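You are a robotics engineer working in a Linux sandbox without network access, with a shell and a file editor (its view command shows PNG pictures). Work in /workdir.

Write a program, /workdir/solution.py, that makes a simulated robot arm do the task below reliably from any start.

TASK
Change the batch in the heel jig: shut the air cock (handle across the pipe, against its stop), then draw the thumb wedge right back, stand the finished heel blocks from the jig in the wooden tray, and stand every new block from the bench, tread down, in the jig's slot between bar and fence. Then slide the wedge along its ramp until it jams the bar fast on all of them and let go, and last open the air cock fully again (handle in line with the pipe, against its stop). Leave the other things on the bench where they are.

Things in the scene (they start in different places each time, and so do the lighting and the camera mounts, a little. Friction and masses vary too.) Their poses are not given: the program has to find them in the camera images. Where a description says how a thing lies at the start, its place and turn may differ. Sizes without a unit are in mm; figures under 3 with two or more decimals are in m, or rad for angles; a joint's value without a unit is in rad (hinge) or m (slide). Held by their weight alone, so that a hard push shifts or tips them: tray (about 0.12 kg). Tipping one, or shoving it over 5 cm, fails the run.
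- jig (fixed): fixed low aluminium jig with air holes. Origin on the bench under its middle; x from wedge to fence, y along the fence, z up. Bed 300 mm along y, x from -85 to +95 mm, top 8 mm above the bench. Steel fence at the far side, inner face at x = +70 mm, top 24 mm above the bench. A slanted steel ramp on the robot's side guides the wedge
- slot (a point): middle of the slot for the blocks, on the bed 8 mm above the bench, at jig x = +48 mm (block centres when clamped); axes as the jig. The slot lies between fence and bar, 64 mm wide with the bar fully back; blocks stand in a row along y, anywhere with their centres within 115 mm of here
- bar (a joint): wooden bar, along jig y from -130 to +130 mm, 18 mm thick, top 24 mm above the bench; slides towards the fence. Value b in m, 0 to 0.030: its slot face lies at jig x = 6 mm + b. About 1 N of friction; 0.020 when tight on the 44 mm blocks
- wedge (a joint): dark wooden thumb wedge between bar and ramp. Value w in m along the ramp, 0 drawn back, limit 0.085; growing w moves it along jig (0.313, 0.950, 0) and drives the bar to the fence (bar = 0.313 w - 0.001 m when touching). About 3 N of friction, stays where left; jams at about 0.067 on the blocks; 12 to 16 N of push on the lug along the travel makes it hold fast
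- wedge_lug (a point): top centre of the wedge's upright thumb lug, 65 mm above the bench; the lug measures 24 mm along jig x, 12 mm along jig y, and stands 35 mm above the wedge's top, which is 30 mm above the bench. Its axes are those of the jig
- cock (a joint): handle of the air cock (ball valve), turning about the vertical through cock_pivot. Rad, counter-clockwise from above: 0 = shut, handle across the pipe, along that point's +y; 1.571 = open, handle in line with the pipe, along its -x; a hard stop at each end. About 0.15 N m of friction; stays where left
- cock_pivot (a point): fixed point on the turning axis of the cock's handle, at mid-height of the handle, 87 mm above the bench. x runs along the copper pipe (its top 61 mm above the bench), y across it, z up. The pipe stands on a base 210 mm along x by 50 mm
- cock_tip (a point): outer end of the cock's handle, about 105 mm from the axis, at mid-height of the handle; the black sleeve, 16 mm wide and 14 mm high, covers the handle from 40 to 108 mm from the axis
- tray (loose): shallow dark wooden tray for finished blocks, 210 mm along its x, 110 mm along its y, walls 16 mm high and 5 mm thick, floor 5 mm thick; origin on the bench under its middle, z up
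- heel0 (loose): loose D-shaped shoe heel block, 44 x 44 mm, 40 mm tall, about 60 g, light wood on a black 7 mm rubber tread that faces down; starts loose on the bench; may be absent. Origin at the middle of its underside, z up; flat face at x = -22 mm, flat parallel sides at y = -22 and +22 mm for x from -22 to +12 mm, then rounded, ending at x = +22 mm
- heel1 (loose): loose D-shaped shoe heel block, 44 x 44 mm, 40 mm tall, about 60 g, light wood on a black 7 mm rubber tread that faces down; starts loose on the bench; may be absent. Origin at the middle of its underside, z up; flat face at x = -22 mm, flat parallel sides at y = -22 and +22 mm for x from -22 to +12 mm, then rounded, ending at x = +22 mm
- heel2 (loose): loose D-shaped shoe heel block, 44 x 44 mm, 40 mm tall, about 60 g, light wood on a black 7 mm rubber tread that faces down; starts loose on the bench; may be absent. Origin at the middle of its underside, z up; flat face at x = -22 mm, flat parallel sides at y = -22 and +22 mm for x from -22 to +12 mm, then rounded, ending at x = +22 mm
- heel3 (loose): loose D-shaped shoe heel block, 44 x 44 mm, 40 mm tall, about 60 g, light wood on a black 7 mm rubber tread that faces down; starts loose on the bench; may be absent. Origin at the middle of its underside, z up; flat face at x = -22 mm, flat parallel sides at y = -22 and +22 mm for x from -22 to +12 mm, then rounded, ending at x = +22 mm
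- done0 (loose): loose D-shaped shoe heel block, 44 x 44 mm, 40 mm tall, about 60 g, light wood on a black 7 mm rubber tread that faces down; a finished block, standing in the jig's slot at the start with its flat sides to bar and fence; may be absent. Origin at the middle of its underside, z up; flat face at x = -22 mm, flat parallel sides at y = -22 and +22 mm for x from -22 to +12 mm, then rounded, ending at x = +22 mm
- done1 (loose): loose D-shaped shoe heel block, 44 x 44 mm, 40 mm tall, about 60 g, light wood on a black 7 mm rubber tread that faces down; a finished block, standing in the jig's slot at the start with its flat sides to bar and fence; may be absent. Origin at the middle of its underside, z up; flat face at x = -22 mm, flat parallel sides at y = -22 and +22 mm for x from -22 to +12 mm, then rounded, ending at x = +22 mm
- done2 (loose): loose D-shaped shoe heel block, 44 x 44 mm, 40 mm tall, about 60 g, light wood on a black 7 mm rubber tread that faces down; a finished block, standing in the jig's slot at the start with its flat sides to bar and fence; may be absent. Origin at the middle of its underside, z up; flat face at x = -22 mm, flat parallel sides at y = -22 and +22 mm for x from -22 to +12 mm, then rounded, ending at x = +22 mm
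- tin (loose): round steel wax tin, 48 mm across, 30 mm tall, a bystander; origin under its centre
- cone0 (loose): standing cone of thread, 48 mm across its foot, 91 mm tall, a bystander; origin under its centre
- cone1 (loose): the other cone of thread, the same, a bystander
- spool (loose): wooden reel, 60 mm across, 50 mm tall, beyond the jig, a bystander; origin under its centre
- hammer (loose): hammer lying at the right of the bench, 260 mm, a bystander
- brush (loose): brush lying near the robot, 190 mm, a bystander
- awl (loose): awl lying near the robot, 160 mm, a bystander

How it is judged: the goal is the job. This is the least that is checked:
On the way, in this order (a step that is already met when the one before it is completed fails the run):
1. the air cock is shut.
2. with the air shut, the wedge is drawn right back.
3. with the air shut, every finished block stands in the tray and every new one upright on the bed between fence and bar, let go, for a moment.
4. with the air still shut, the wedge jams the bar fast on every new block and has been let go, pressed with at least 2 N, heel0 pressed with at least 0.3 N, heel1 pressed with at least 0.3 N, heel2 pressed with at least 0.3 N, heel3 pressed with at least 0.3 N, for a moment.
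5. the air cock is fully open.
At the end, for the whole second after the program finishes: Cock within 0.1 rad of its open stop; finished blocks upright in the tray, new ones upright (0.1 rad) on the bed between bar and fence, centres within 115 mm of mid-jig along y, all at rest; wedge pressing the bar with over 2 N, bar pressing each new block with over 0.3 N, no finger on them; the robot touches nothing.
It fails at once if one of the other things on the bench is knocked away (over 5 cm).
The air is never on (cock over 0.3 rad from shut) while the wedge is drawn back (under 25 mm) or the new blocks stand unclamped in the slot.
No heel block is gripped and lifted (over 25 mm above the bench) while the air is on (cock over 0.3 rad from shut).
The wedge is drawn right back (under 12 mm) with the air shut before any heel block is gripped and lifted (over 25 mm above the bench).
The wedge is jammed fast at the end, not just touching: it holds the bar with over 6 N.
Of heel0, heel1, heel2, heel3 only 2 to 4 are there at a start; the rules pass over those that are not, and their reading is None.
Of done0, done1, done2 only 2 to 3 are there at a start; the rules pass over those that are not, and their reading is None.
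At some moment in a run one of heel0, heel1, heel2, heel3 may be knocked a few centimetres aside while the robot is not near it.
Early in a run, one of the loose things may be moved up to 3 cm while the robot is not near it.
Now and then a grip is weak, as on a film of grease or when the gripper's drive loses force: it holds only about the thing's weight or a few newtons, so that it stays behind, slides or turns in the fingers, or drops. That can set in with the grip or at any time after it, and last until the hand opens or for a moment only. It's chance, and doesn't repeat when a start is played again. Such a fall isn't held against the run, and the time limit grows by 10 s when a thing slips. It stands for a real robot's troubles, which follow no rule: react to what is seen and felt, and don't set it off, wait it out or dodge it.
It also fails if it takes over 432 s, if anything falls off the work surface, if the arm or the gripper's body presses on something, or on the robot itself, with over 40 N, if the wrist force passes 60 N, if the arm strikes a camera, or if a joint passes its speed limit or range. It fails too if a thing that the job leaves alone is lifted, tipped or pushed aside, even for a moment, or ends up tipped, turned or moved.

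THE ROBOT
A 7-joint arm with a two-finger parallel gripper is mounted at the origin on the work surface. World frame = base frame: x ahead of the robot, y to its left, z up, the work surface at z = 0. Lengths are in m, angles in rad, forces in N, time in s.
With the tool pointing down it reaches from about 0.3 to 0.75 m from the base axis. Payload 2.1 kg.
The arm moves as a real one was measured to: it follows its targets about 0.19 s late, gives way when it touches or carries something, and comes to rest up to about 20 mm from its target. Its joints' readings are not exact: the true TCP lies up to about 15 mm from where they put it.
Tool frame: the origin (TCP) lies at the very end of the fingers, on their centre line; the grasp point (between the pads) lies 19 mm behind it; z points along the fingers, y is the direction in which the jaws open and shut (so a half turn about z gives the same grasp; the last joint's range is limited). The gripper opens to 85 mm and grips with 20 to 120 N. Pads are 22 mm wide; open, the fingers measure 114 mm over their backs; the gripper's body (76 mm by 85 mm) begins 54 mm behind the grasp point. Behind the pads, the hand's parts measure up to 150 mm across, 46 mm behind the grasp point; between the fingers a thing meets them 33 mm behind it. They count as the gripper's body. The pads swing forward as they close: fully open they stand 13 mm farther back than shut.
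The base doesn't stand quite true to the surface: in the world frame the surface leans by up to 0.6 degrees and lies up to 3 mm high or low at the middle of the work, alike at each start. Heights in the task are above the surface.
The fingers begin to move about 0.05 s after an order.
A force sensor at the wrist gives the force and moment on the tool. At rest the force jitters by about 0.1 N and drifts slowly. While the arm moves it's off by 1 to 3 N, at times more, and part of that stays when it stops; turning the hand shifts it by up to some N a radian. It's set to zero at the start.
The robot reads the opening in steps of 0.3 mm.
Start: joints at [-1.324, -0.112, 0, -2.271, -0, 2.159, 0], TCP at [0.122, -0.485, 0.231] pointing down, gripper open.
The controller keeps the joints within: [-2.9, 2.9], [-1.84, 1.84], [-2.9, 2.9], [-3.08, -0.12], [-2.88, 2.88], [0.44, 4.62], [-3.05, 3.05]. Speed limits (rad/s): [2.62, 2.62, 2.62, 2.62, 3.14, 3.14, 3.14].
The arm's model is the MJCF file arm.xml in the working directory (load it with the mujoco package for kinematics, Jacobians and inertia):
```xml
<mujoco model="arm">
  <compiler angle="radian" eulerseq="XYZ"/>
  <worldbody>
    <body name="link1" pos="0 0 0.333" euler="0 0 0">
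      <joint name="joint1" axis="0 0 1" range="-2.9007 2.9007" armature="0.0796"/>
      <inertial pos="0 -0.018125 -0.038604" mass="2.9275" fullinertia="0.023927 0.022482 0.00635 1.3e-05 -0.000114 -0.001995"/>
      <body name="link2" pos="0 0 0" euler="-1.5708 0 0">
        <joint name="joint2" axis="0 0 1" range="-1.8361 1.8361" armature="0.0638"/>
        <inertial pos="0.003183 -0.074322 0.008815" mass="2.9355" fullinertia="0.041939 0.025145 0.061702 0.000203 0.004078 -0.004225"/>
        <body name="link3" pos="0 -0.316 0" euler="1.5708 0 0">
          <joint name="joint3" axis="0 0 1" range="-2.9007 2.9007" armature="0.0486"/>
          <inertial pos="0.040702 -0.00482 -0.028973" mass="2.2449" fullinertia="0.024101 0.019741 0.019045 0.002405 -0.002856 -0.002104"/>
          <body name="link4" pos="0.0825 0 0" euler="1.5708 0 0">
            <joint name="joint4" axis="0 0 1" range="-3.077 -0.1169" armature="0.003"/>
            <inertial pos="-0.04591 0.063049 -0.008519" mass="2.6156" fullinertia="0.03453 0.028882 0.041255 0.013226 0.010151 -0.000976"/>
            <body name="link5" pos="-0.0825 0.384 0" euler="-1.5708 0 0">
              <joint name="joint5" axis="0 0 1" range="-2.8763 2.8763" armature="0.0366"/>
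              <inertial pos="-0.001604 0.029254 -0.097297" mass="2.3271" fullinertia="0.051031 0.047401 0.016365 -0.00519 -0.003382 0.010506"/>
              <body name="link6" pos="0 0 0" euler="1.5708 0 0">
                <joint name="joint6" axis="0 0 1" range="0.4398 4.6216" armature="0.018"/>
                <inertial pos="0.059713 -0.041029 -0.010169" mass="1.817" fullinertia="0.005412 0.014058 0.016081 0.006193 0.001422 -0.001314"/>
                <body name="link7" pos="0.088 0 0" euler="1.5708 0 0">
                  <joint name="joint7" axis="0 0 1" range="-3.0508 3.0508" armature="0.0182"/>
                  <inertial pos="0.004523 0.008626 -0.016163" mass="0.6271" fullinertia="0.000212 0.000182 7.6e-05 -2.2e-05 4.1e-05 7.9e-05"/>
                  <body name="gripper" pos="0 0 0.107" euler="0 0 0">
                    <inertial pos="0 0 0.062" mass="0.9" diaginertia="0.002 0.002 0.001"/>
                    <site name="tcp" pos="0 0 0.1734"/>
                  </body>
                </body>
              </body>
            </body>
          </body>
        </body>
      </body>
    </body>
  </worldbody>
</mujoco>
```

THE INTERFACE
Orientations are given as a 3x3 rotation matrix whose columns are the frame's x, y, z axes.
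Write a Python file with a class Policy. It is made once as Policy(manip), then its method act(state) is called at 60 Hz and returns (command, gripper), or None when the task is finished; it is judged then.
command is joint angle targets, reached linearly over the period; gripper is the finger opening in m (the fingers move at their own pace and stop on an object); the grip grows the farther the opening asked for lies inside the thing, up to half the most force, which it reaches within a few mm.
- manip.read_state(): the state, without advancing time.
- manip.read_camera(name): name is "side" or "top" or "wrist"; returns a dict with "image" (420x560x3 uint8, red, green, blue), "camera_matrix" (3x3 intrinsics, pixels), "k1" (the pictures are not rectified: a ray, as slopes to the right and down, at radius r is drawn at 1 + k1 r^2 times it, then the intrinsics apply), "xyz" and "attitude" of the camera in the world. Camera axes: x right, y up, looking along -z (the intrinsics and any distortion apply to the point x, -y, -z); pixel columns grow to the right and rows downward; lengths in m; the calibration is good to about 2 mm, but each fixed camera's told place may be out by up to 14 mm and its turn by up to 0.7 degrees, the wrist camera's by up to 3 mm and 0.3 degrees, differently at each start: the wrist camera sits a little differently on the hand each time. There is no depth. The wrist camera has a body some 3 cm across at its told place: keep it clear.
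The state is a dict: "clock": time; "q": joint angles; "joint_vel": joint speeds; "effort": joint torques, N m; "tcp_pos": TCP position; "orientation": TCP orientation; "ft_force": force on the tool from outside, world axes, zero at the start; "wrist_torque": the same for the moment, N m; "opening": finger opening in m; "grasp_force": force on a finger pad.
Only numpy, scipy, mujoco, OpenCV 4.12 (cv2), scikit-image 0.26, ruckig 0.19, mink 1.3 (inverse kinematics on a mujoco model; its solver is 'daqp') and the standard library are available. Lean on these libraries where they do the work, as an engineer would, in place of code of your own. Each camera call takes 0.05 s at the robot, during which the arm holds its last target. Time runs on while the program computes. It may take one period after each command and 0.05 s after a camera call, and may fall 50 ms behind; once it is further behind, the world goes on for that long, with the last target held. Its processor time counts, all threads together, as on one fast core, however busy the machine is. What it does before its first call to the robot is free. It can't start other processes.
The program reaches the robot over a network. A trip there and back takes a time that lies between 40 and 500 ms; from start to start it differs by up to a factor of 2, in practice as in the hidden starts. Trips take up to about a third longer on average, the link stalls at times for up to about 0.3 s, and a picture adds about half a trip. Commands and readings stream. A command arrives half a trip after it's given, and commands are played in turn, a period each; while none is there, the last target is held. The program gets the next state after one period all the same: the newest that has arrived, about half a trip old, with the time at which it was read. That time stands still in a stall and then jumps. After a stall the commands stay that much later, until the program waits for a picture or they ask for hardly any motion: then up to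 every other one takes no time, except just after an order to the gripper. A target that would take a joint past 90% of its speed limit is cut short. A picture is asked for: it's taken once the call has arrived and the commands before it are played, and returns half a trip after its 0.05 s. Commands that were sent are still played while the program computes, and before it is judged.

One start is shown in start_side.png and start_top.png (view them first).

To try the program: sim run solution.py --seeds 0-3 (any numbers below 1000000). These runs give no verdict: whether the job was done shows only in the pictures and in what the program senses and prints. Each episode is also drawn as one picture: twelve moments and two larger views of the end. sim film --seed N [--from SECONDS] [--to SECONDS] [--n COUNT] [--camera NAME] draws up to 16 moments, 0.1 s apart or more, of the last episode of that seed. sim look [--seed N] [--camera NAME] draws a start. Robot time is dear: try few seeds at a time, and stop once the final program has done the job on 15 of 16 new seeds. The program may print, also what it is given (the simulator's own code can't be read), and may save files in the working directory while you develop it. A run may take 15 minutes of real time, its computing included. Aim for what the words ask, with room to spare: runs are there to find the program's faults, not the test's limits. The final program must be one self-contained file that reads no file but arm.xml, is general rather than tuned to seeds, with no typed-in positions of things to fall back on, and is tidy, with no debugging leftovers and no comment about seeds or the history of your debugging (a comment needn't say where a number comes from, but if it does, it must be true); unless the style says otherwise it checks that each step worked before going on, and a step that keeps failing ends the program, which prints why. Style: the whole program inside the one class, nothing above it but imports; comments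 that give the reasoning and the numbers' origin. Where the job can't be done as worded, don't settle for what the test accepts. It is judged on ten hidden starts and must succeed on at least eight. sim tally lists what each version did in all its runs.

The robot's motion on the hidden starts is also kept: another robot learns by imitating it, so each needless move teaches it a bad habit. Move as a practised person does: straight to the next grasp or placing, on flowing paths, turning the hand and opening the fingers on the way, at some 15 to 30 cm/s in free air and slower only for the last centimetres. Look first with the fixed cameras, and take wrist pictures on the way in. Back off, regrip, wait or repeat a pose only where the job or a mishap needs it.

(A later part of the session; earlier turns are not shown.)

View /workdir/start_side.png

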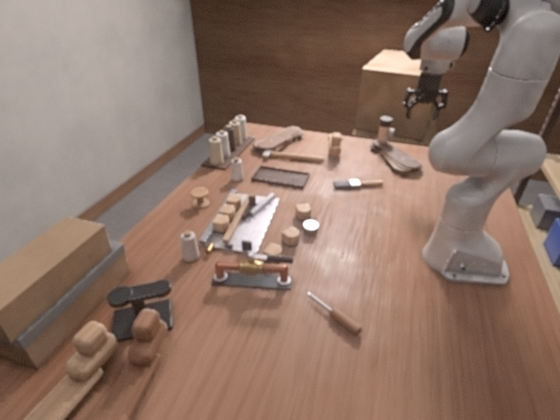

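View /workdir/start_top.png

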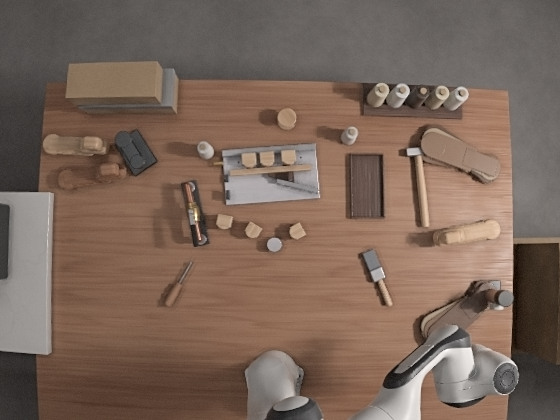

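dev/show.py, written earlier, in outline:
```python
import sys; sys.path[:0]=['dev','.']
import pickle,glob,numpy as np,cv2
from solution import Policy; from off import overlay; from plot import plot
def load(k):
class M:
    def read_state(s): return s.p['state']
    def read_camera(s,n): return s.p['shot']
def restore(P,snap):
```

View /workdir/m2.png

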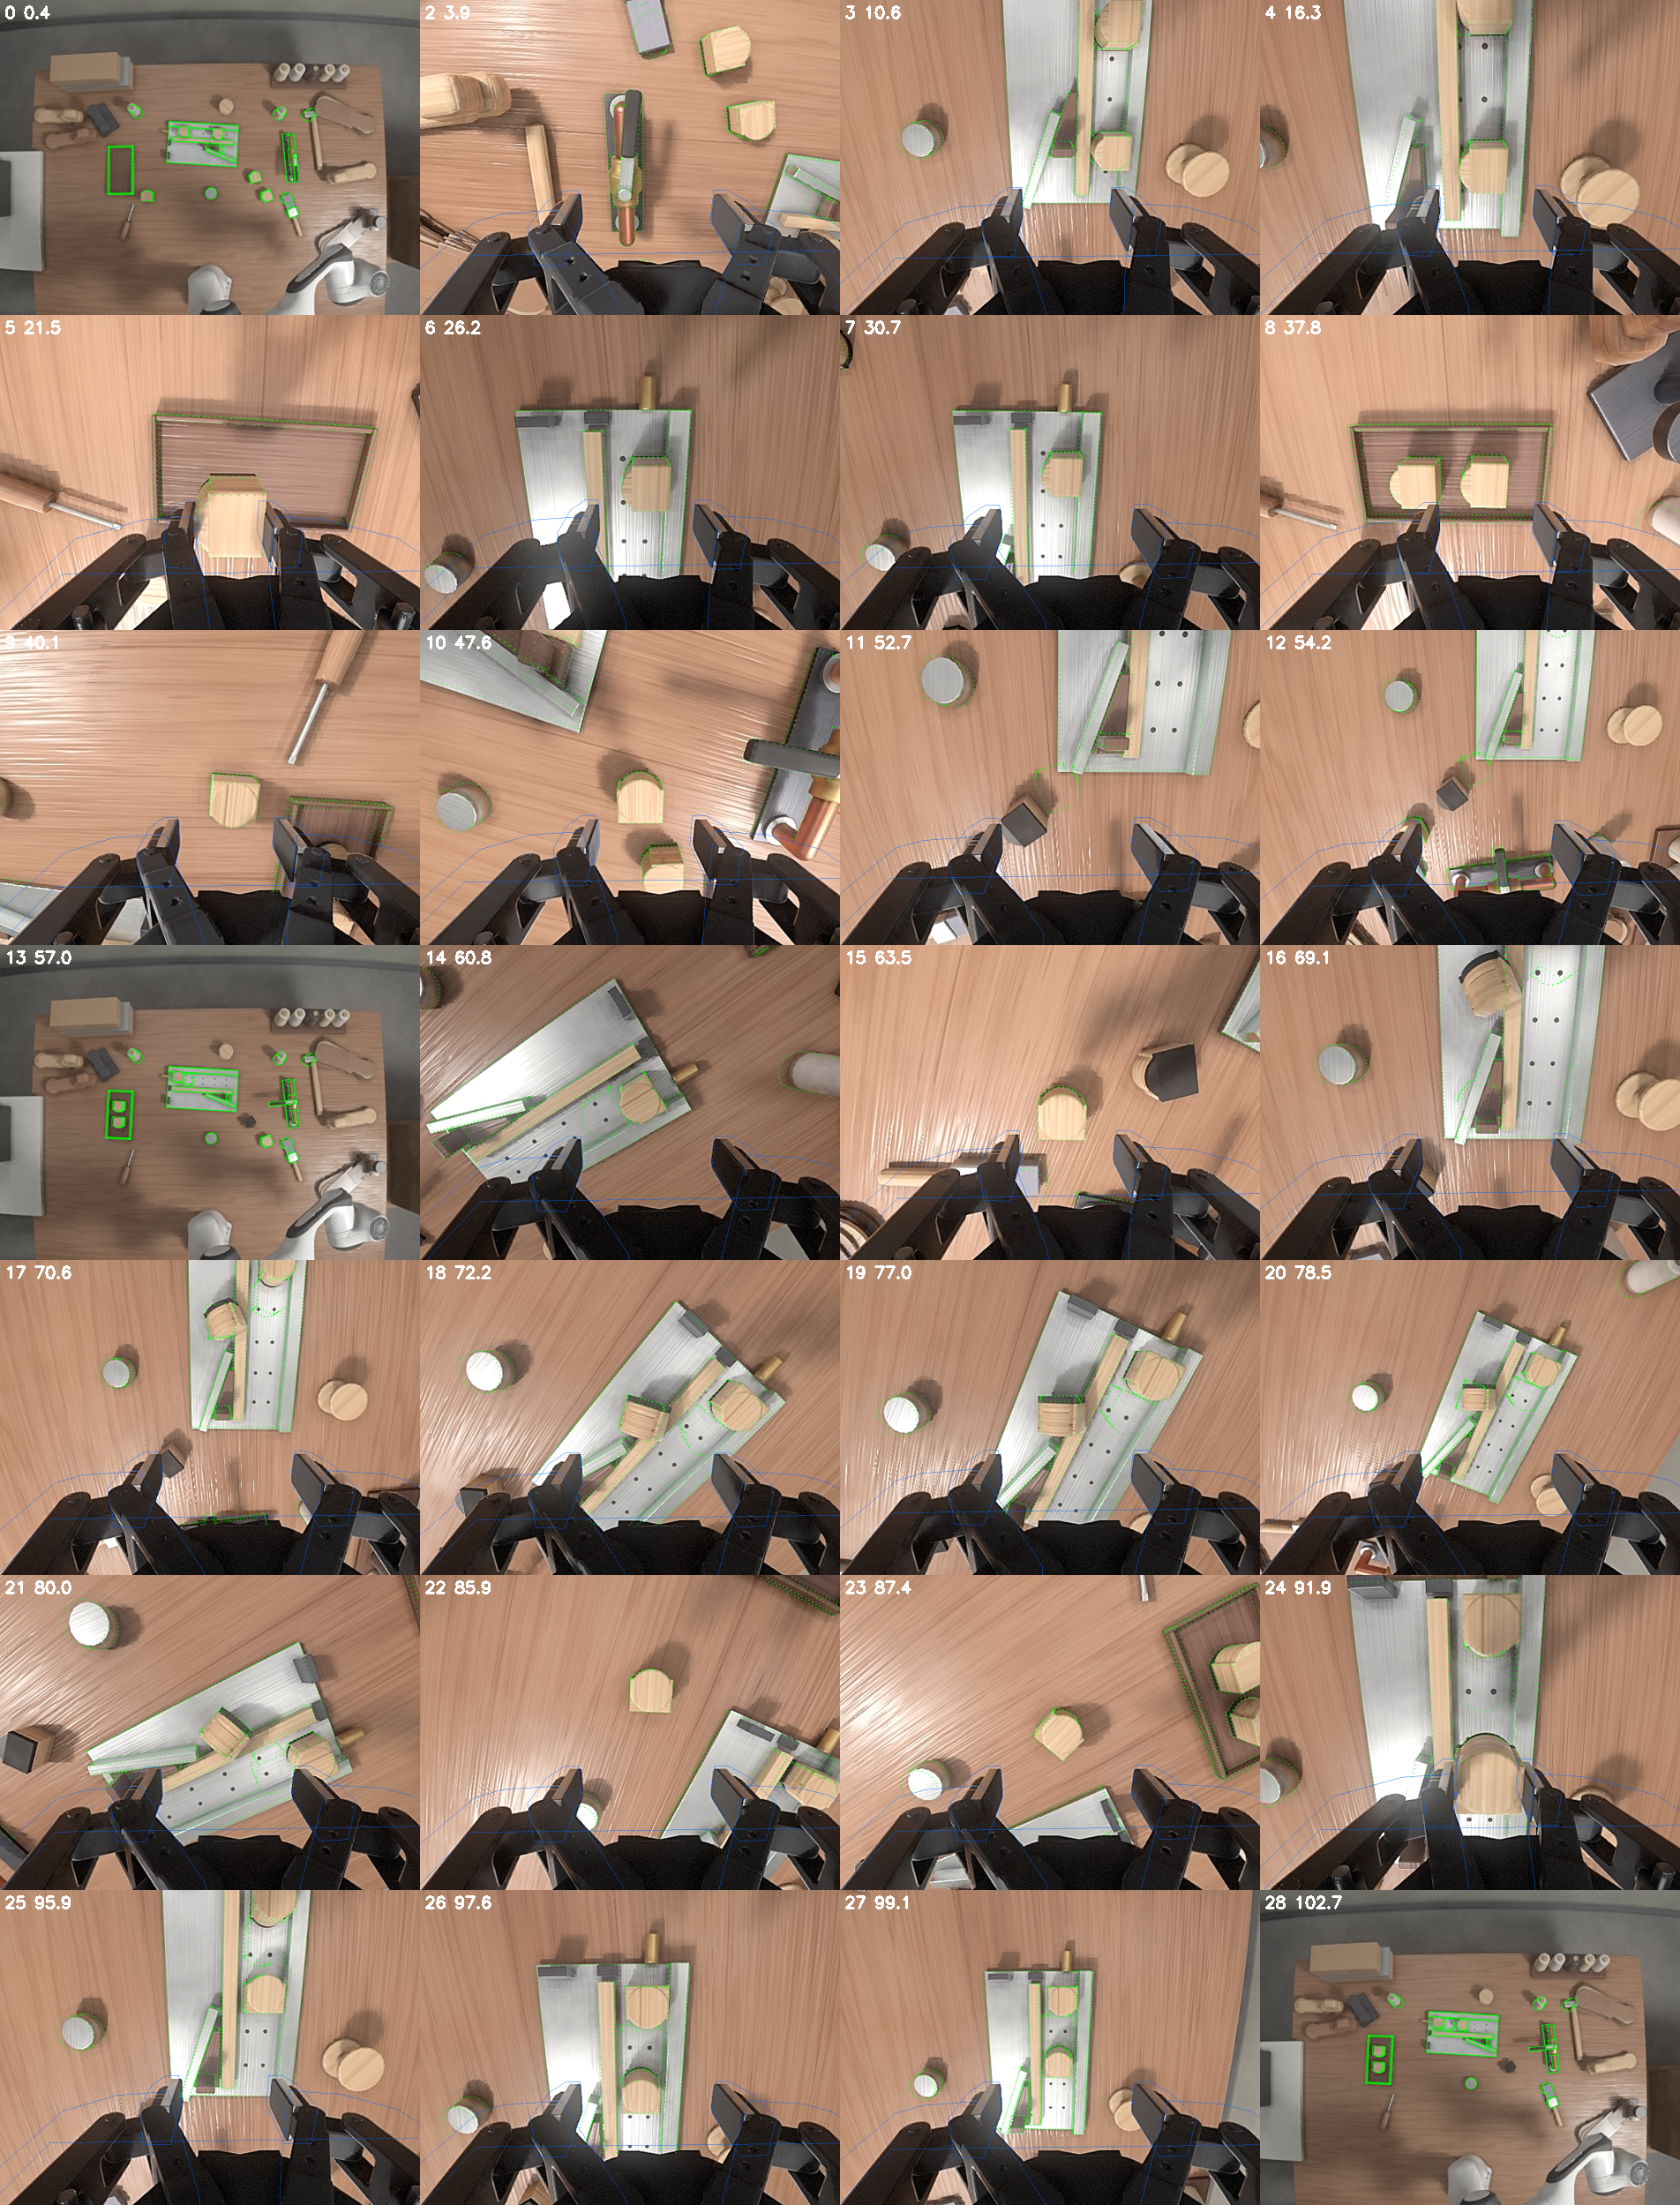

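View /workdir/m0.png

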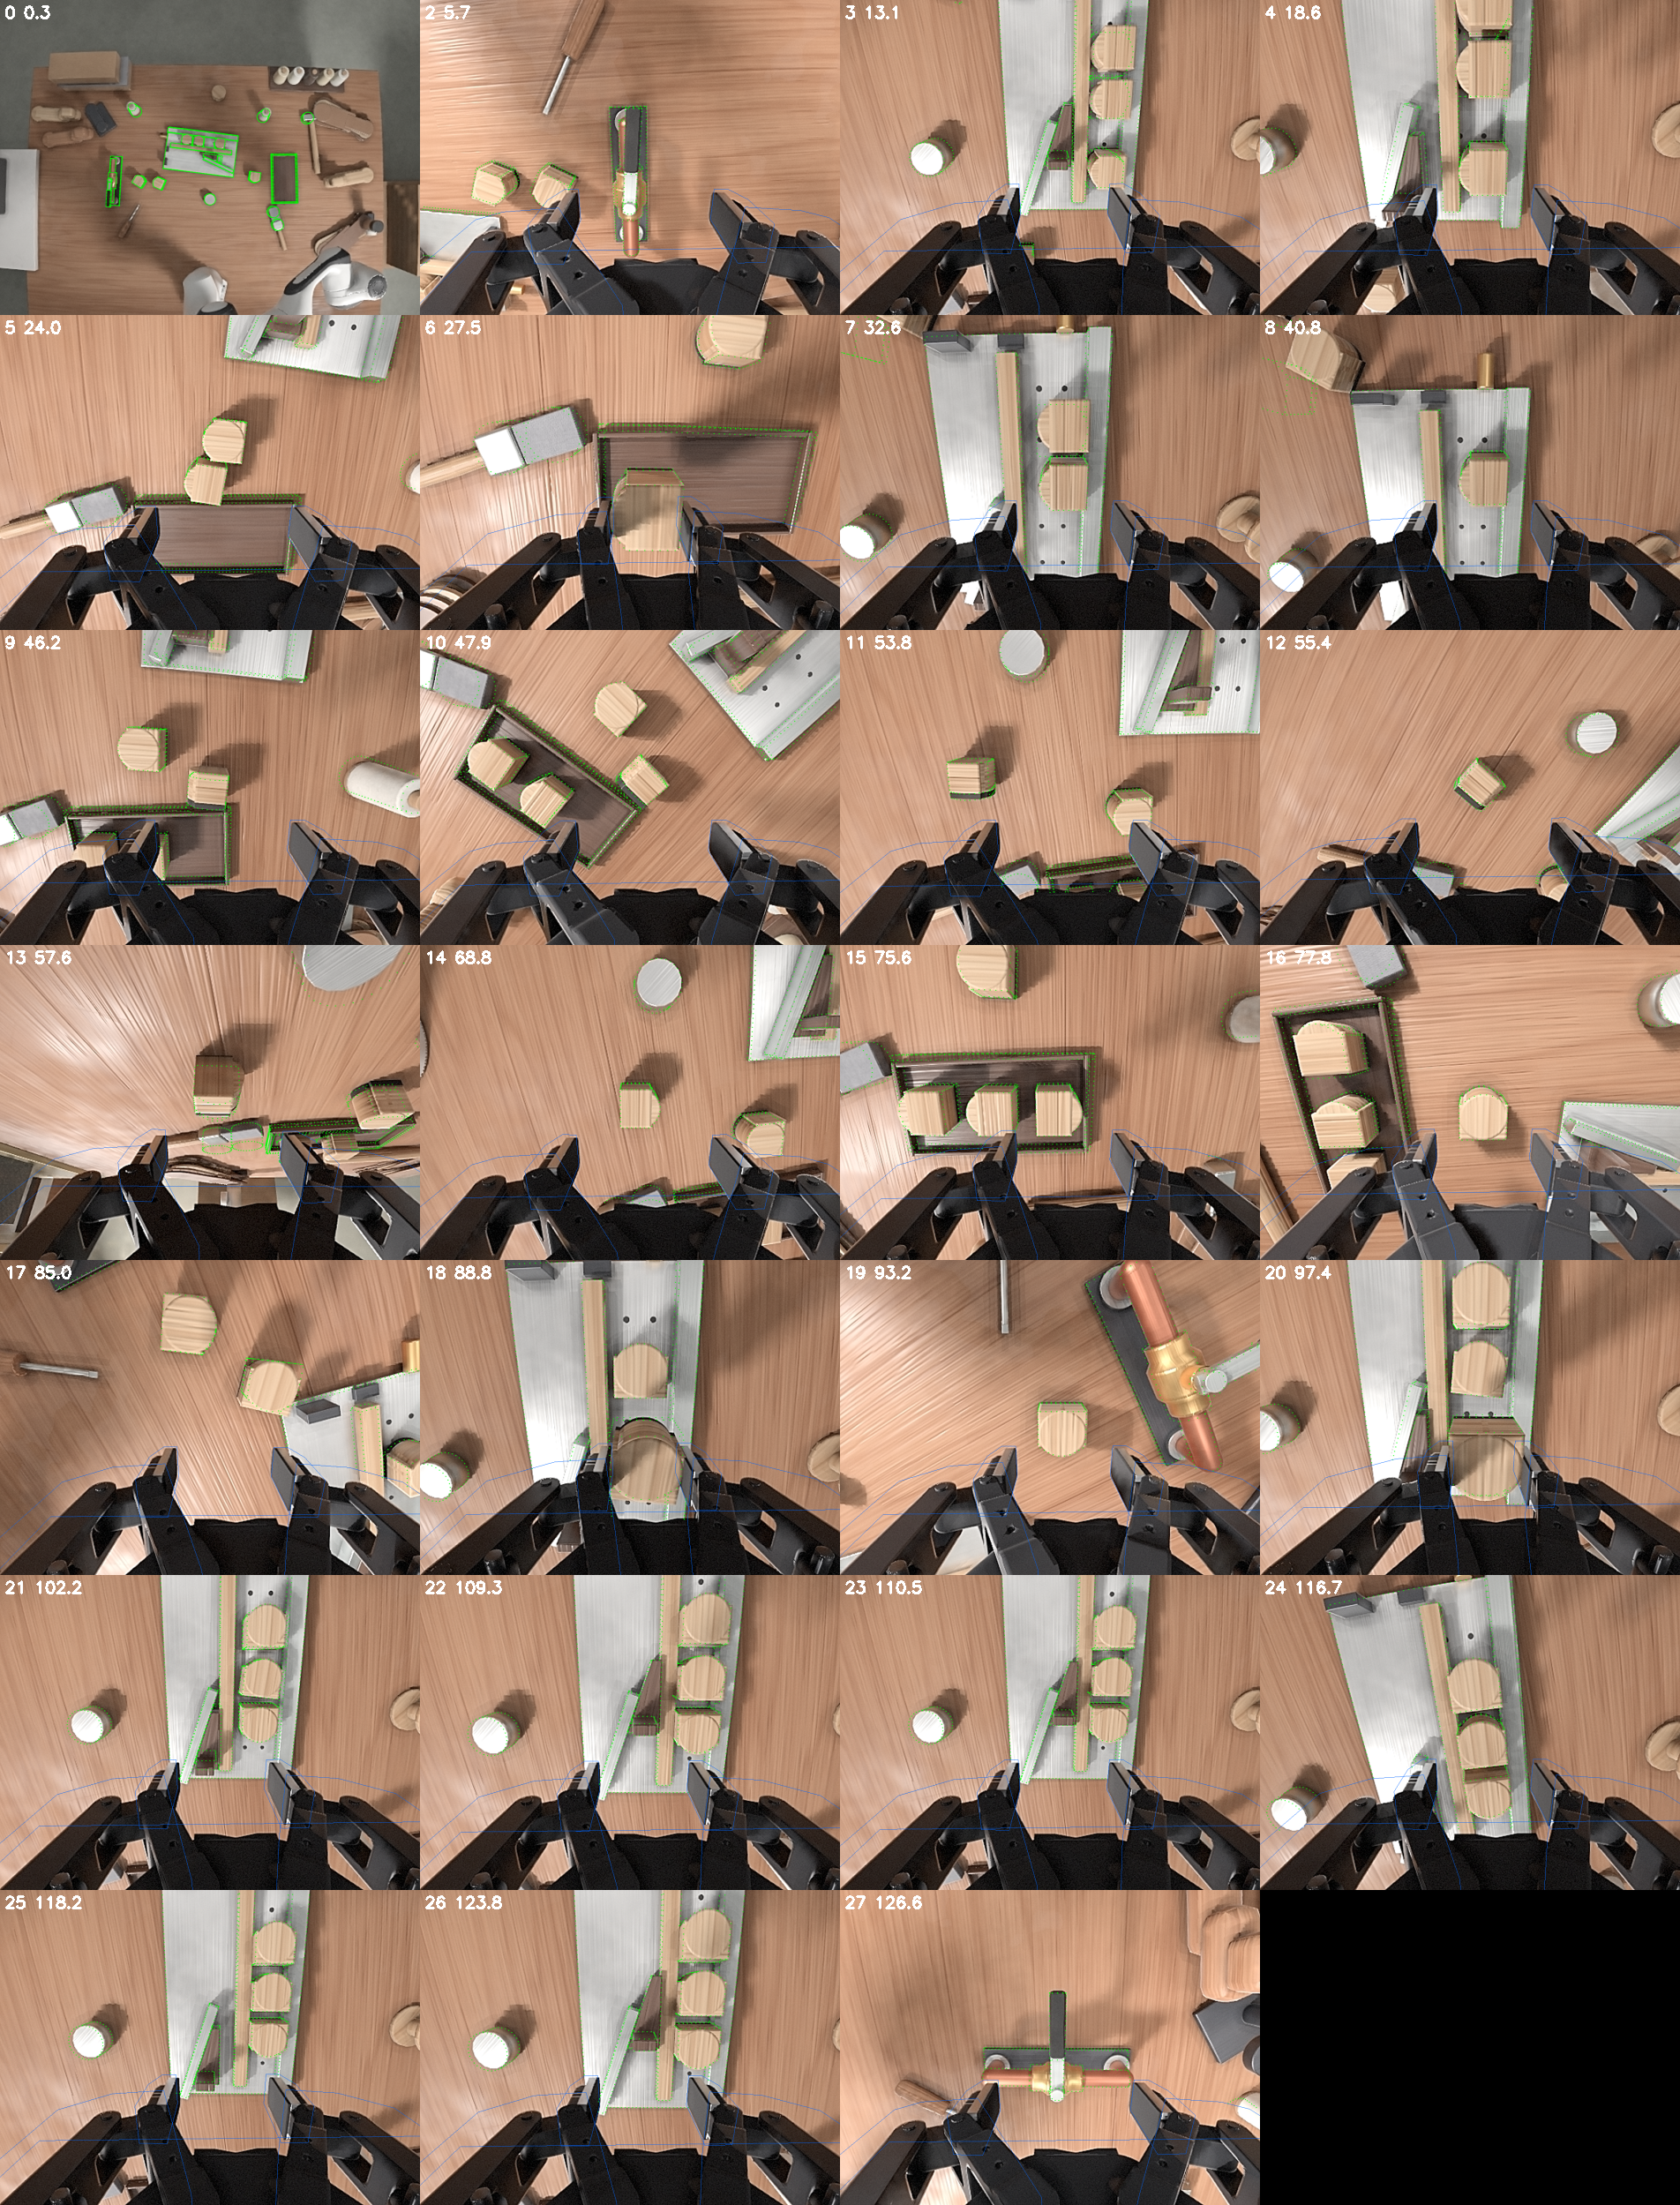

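```bash
cd /workdir && python dev/show.py 254081 ef | awk '$2==17||$2==18||$2==21||$2==22||$2==23' | cut -c1-130; python dev/show.py 254081 p 17 18 21 22;  python dev/show.py 254081 t 102 109; python - <<'E'
import sys; sys.path[:0]=['dev','.']
from show import *
log,pics,ev,by=load('254084'); P=Policy(M())
for i,(x,y) in [(11,(1023-840,825-630)),(15,(1172-840,1073-945)),(12,(1452-1260,795-630)),(13,(247,1122-945)),(21,(22,1750-1575))]:
    v=setup(P,pics[i],'before',by); x,y=int(x*4/3),int(y*4/3); print(i,[round(float(getattr(v,k)[y-2:y+3,x-2:x+3].mean()),2) for k in ('light','warmth','yellow','black','grey')])
E
```

View /workdir/m0.png

View /workdir/m1.png

```text
85.03 17 fit 0 2 0.27 [493.8, 209.7, 20.7] 0.816 1.0 []
85.03 17 fit 0 2 0.3 [495.2, 207.9, 20.4] -0.6 1.0 []
85.03 17 fit 0 2 0.3 [492.9, 210.5, 20.1] 2.478 1.0 []
85.03 17 fit 0 2 0.42 [490.0, 207.3, 20.8] -2.07 1.0 []
85.03 17 fit 0 2 0.82 [442.8, 282.1, 20.8] -0.516 1.0 []
85.03 17 fit 0 2 0.55 [442.2, 282.1, 19.2] -2.087 1.0 []
85.03 17 fit 0 2 0.61 [443.3, 283.9, 19.2] 1.045 1.0 []
85.03 17 fit 0 2 0.5 [441.9, 282.5, 19.5] 2.616 1.0 []
85.03 17 plan 0.24 12.8 [0.49, 0.207, 0.021, -2.07, 0.0, -0.0] 0.064 True [0.601, 0.013, 0.03, -1.684, -0.0, 0.0]
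86.88 17 GRIP 0.044 True 0.0444 58.3 ([-1.5, 0.5, 0.9], [-0.003, -0.002, -0.002]) [1.3, -2.5, 0.8]
88.85 18 fit 2 6 0.73 [562.5, 17.1, 2.0] -0.113 1.0 [-0.0007, 0.0002]
88.85 18 fit 0 2 0.79 [605.4, 67.5, 30.3] 1.455 1.0 []
88.85 18 fit 0 2 0.72 [605.5, 67.7, 30.8] 3.03 1.0 []
88.85 18 fit 0 2 0.57 [605.3, 67.3, 29.9] -0.121 1.0 []
88.85 18 fit 0 2 0.52 [605.0, 63.8, 30.5] -1.69 1.0 []
90.56 18 PRESS 2.5 3.4 ([-1.8, 0.1, -1.0], [-0.001, -0.0, -0.004]) [0.7, -0.6, -3.4]
90.97 18 plan 1.17 12.9 [0.443, 0.282, 0.021, -0.516, 0.0, -0.0] 0.064 True [0.594, -0.046, 0.03, -1.684, 0.0, 0.0]
90.97 18 transfer 5 False
102.15 21 fit 2 6 0.77 [562.3, 15.8, 3.1] -0.117 1.0 [-0.0004, 0.0083]
102.15 21 fit 0 2 0.74 [606.6, 67.0, 30.9] 1.479 1.0 []
102.15 21 fit 0 2 0.56 [605.1, 65.4, 30.7] 3.046 1.0 []
102.15 21 fit 0 2 0.62 [606.1, 65.3, 30.6] -0.106 1.0 []
102.15 21 fit 0 2 0.47 [606.0, 63.6, 31.2] -1.691 1.0 []
102.15 21 fit 0 2 0.9 [599.0, 10.0, 30.7] 1.354 1.0 []
102.15 21 fit 0 2 0.51 [597.3, 10.0, 31.1] 2.959 1.0 []
102.15 21 fit 0 2 0.52 [598.0, 6.7, 31.9] -1.756 1.0 []
102.15 21 fit 0 2 0.67 [598.8, 10.5, 31.2] -0.204 1.0 []
102.15 21 fit 0 2 0.8 [592.2, -45.1, 31.9] -1.676 1.0 []
102.15 21 fit 0 2 0.43 [592.0, -43.6, 32.1] 3.041 1.0 []
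102.15 21 fit 0 2 0.56 [593.4, -39.7, 31.3] -0.075 1.0 []
102.15 21 fit 0 2 0.58 [593.1, -38.1, 31.4] 1.482 1.0 []
104.11 21 GRIP 0.024 True 0.0223 58.8 ([-3.0, 1.2, 0.5], [-0.001, 0.001, -0.005]) [2.4, 0.6, 1.6]
107.38 21 PRESS 15 15.0 ([-2.6, 2.4, 1.2], [-0.002, 0.003, -0.002]) [7.6, 13.0, -1.0]
107.87 21 WEDGE [15.0465, 0.077]
109.26 22 fit 2 6 0.77 [562.2, 16.5, 3.1] -0.116 1.0 [0.02, 0.0672]
109.26 22 fit 0 2 0.64 [614.8, 66.4, 30.9] 1.457 1.0 []
109.26 22 fit 0 2 0.53 [614.4, 66.0, 31.5] 3.055 1.0 []
109.26 22 fit 0 2 0.41 [615.1, 65.2, 30.8] -0.089 1.0 []
109.26 22 fit 0 2 0.42 [614.1, 62.7, 31.4] -1.662 1.0 []
109.26 22 fit 0 2 0.61 [608.0, 11.9, 31.9] 1.322 1.0 []
109.26 22 fit 0 2 0.55 [608.7, 11.8, 31.1] -0.173 1.0 []
109.26 22 fit 0 2 0.29 [608.0, 9.3, 31.8] -1.746 1.0 []
109.26 22 fit 0 2 0.45 [608.0, 9.9, 31.7] 2.943 1.0 []
109.26 22 fit 0 2 0.67 [602.2, -44.2, 32.0] -1.669 1.0 []
109.26 22 fit 0 2 0.5 [601.2, -43.8, 32.0] 3.011 1.0 []
109.26 22 fit 0 2 0.6 [602.1, -44.0, 32.1] -0.094 1.0 []
109.26 22 fit 0 2 0.38 [602.8, -39.8, 32.0] 1.489 1.0 []
110.47 23 fit 2 6 0.75 [562.4, 16.0, 3.1] -0.116 1.0 [0.0202, 0.0674]
112.39 23 GRIP 0.024 True 0.0226 59.0 ([-0.5, 0.0, 0.7], [-0.0, 0.001, -0.0]) [2.5, 0.7, -3.5]
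114.31 23 PRESS 8 6.8 ([-1.1, -1.2, 0.0], [-0.0, 0.001, 0.0]) [-2.9, -6.1, 0.1]
114.74 23 WEDGE [6.8059, -0.0015]
114.74 23 plan 4.88 2.8 [0.608, 0.011, 0.032, -1.82, 0.0, 0.0] 0.064 True [0.61, 0.011, 0.032, -1.687, -0.0, 0.0]
114.74 23 transfer 4 False
11 [-0.5, 0.23, 0.02, 0.03, 1.0]
15 [-0.94, 0.35, 0.02, 1.0, 0.83]
12 [-0.49, 0.27, 0.02, 0.01, 1.0]
13 [-0.46, 0.39, 0.02, 0.0, 0.68]
21 [-0.46, 0.18, 0.04, 0.0, 1.0]
```

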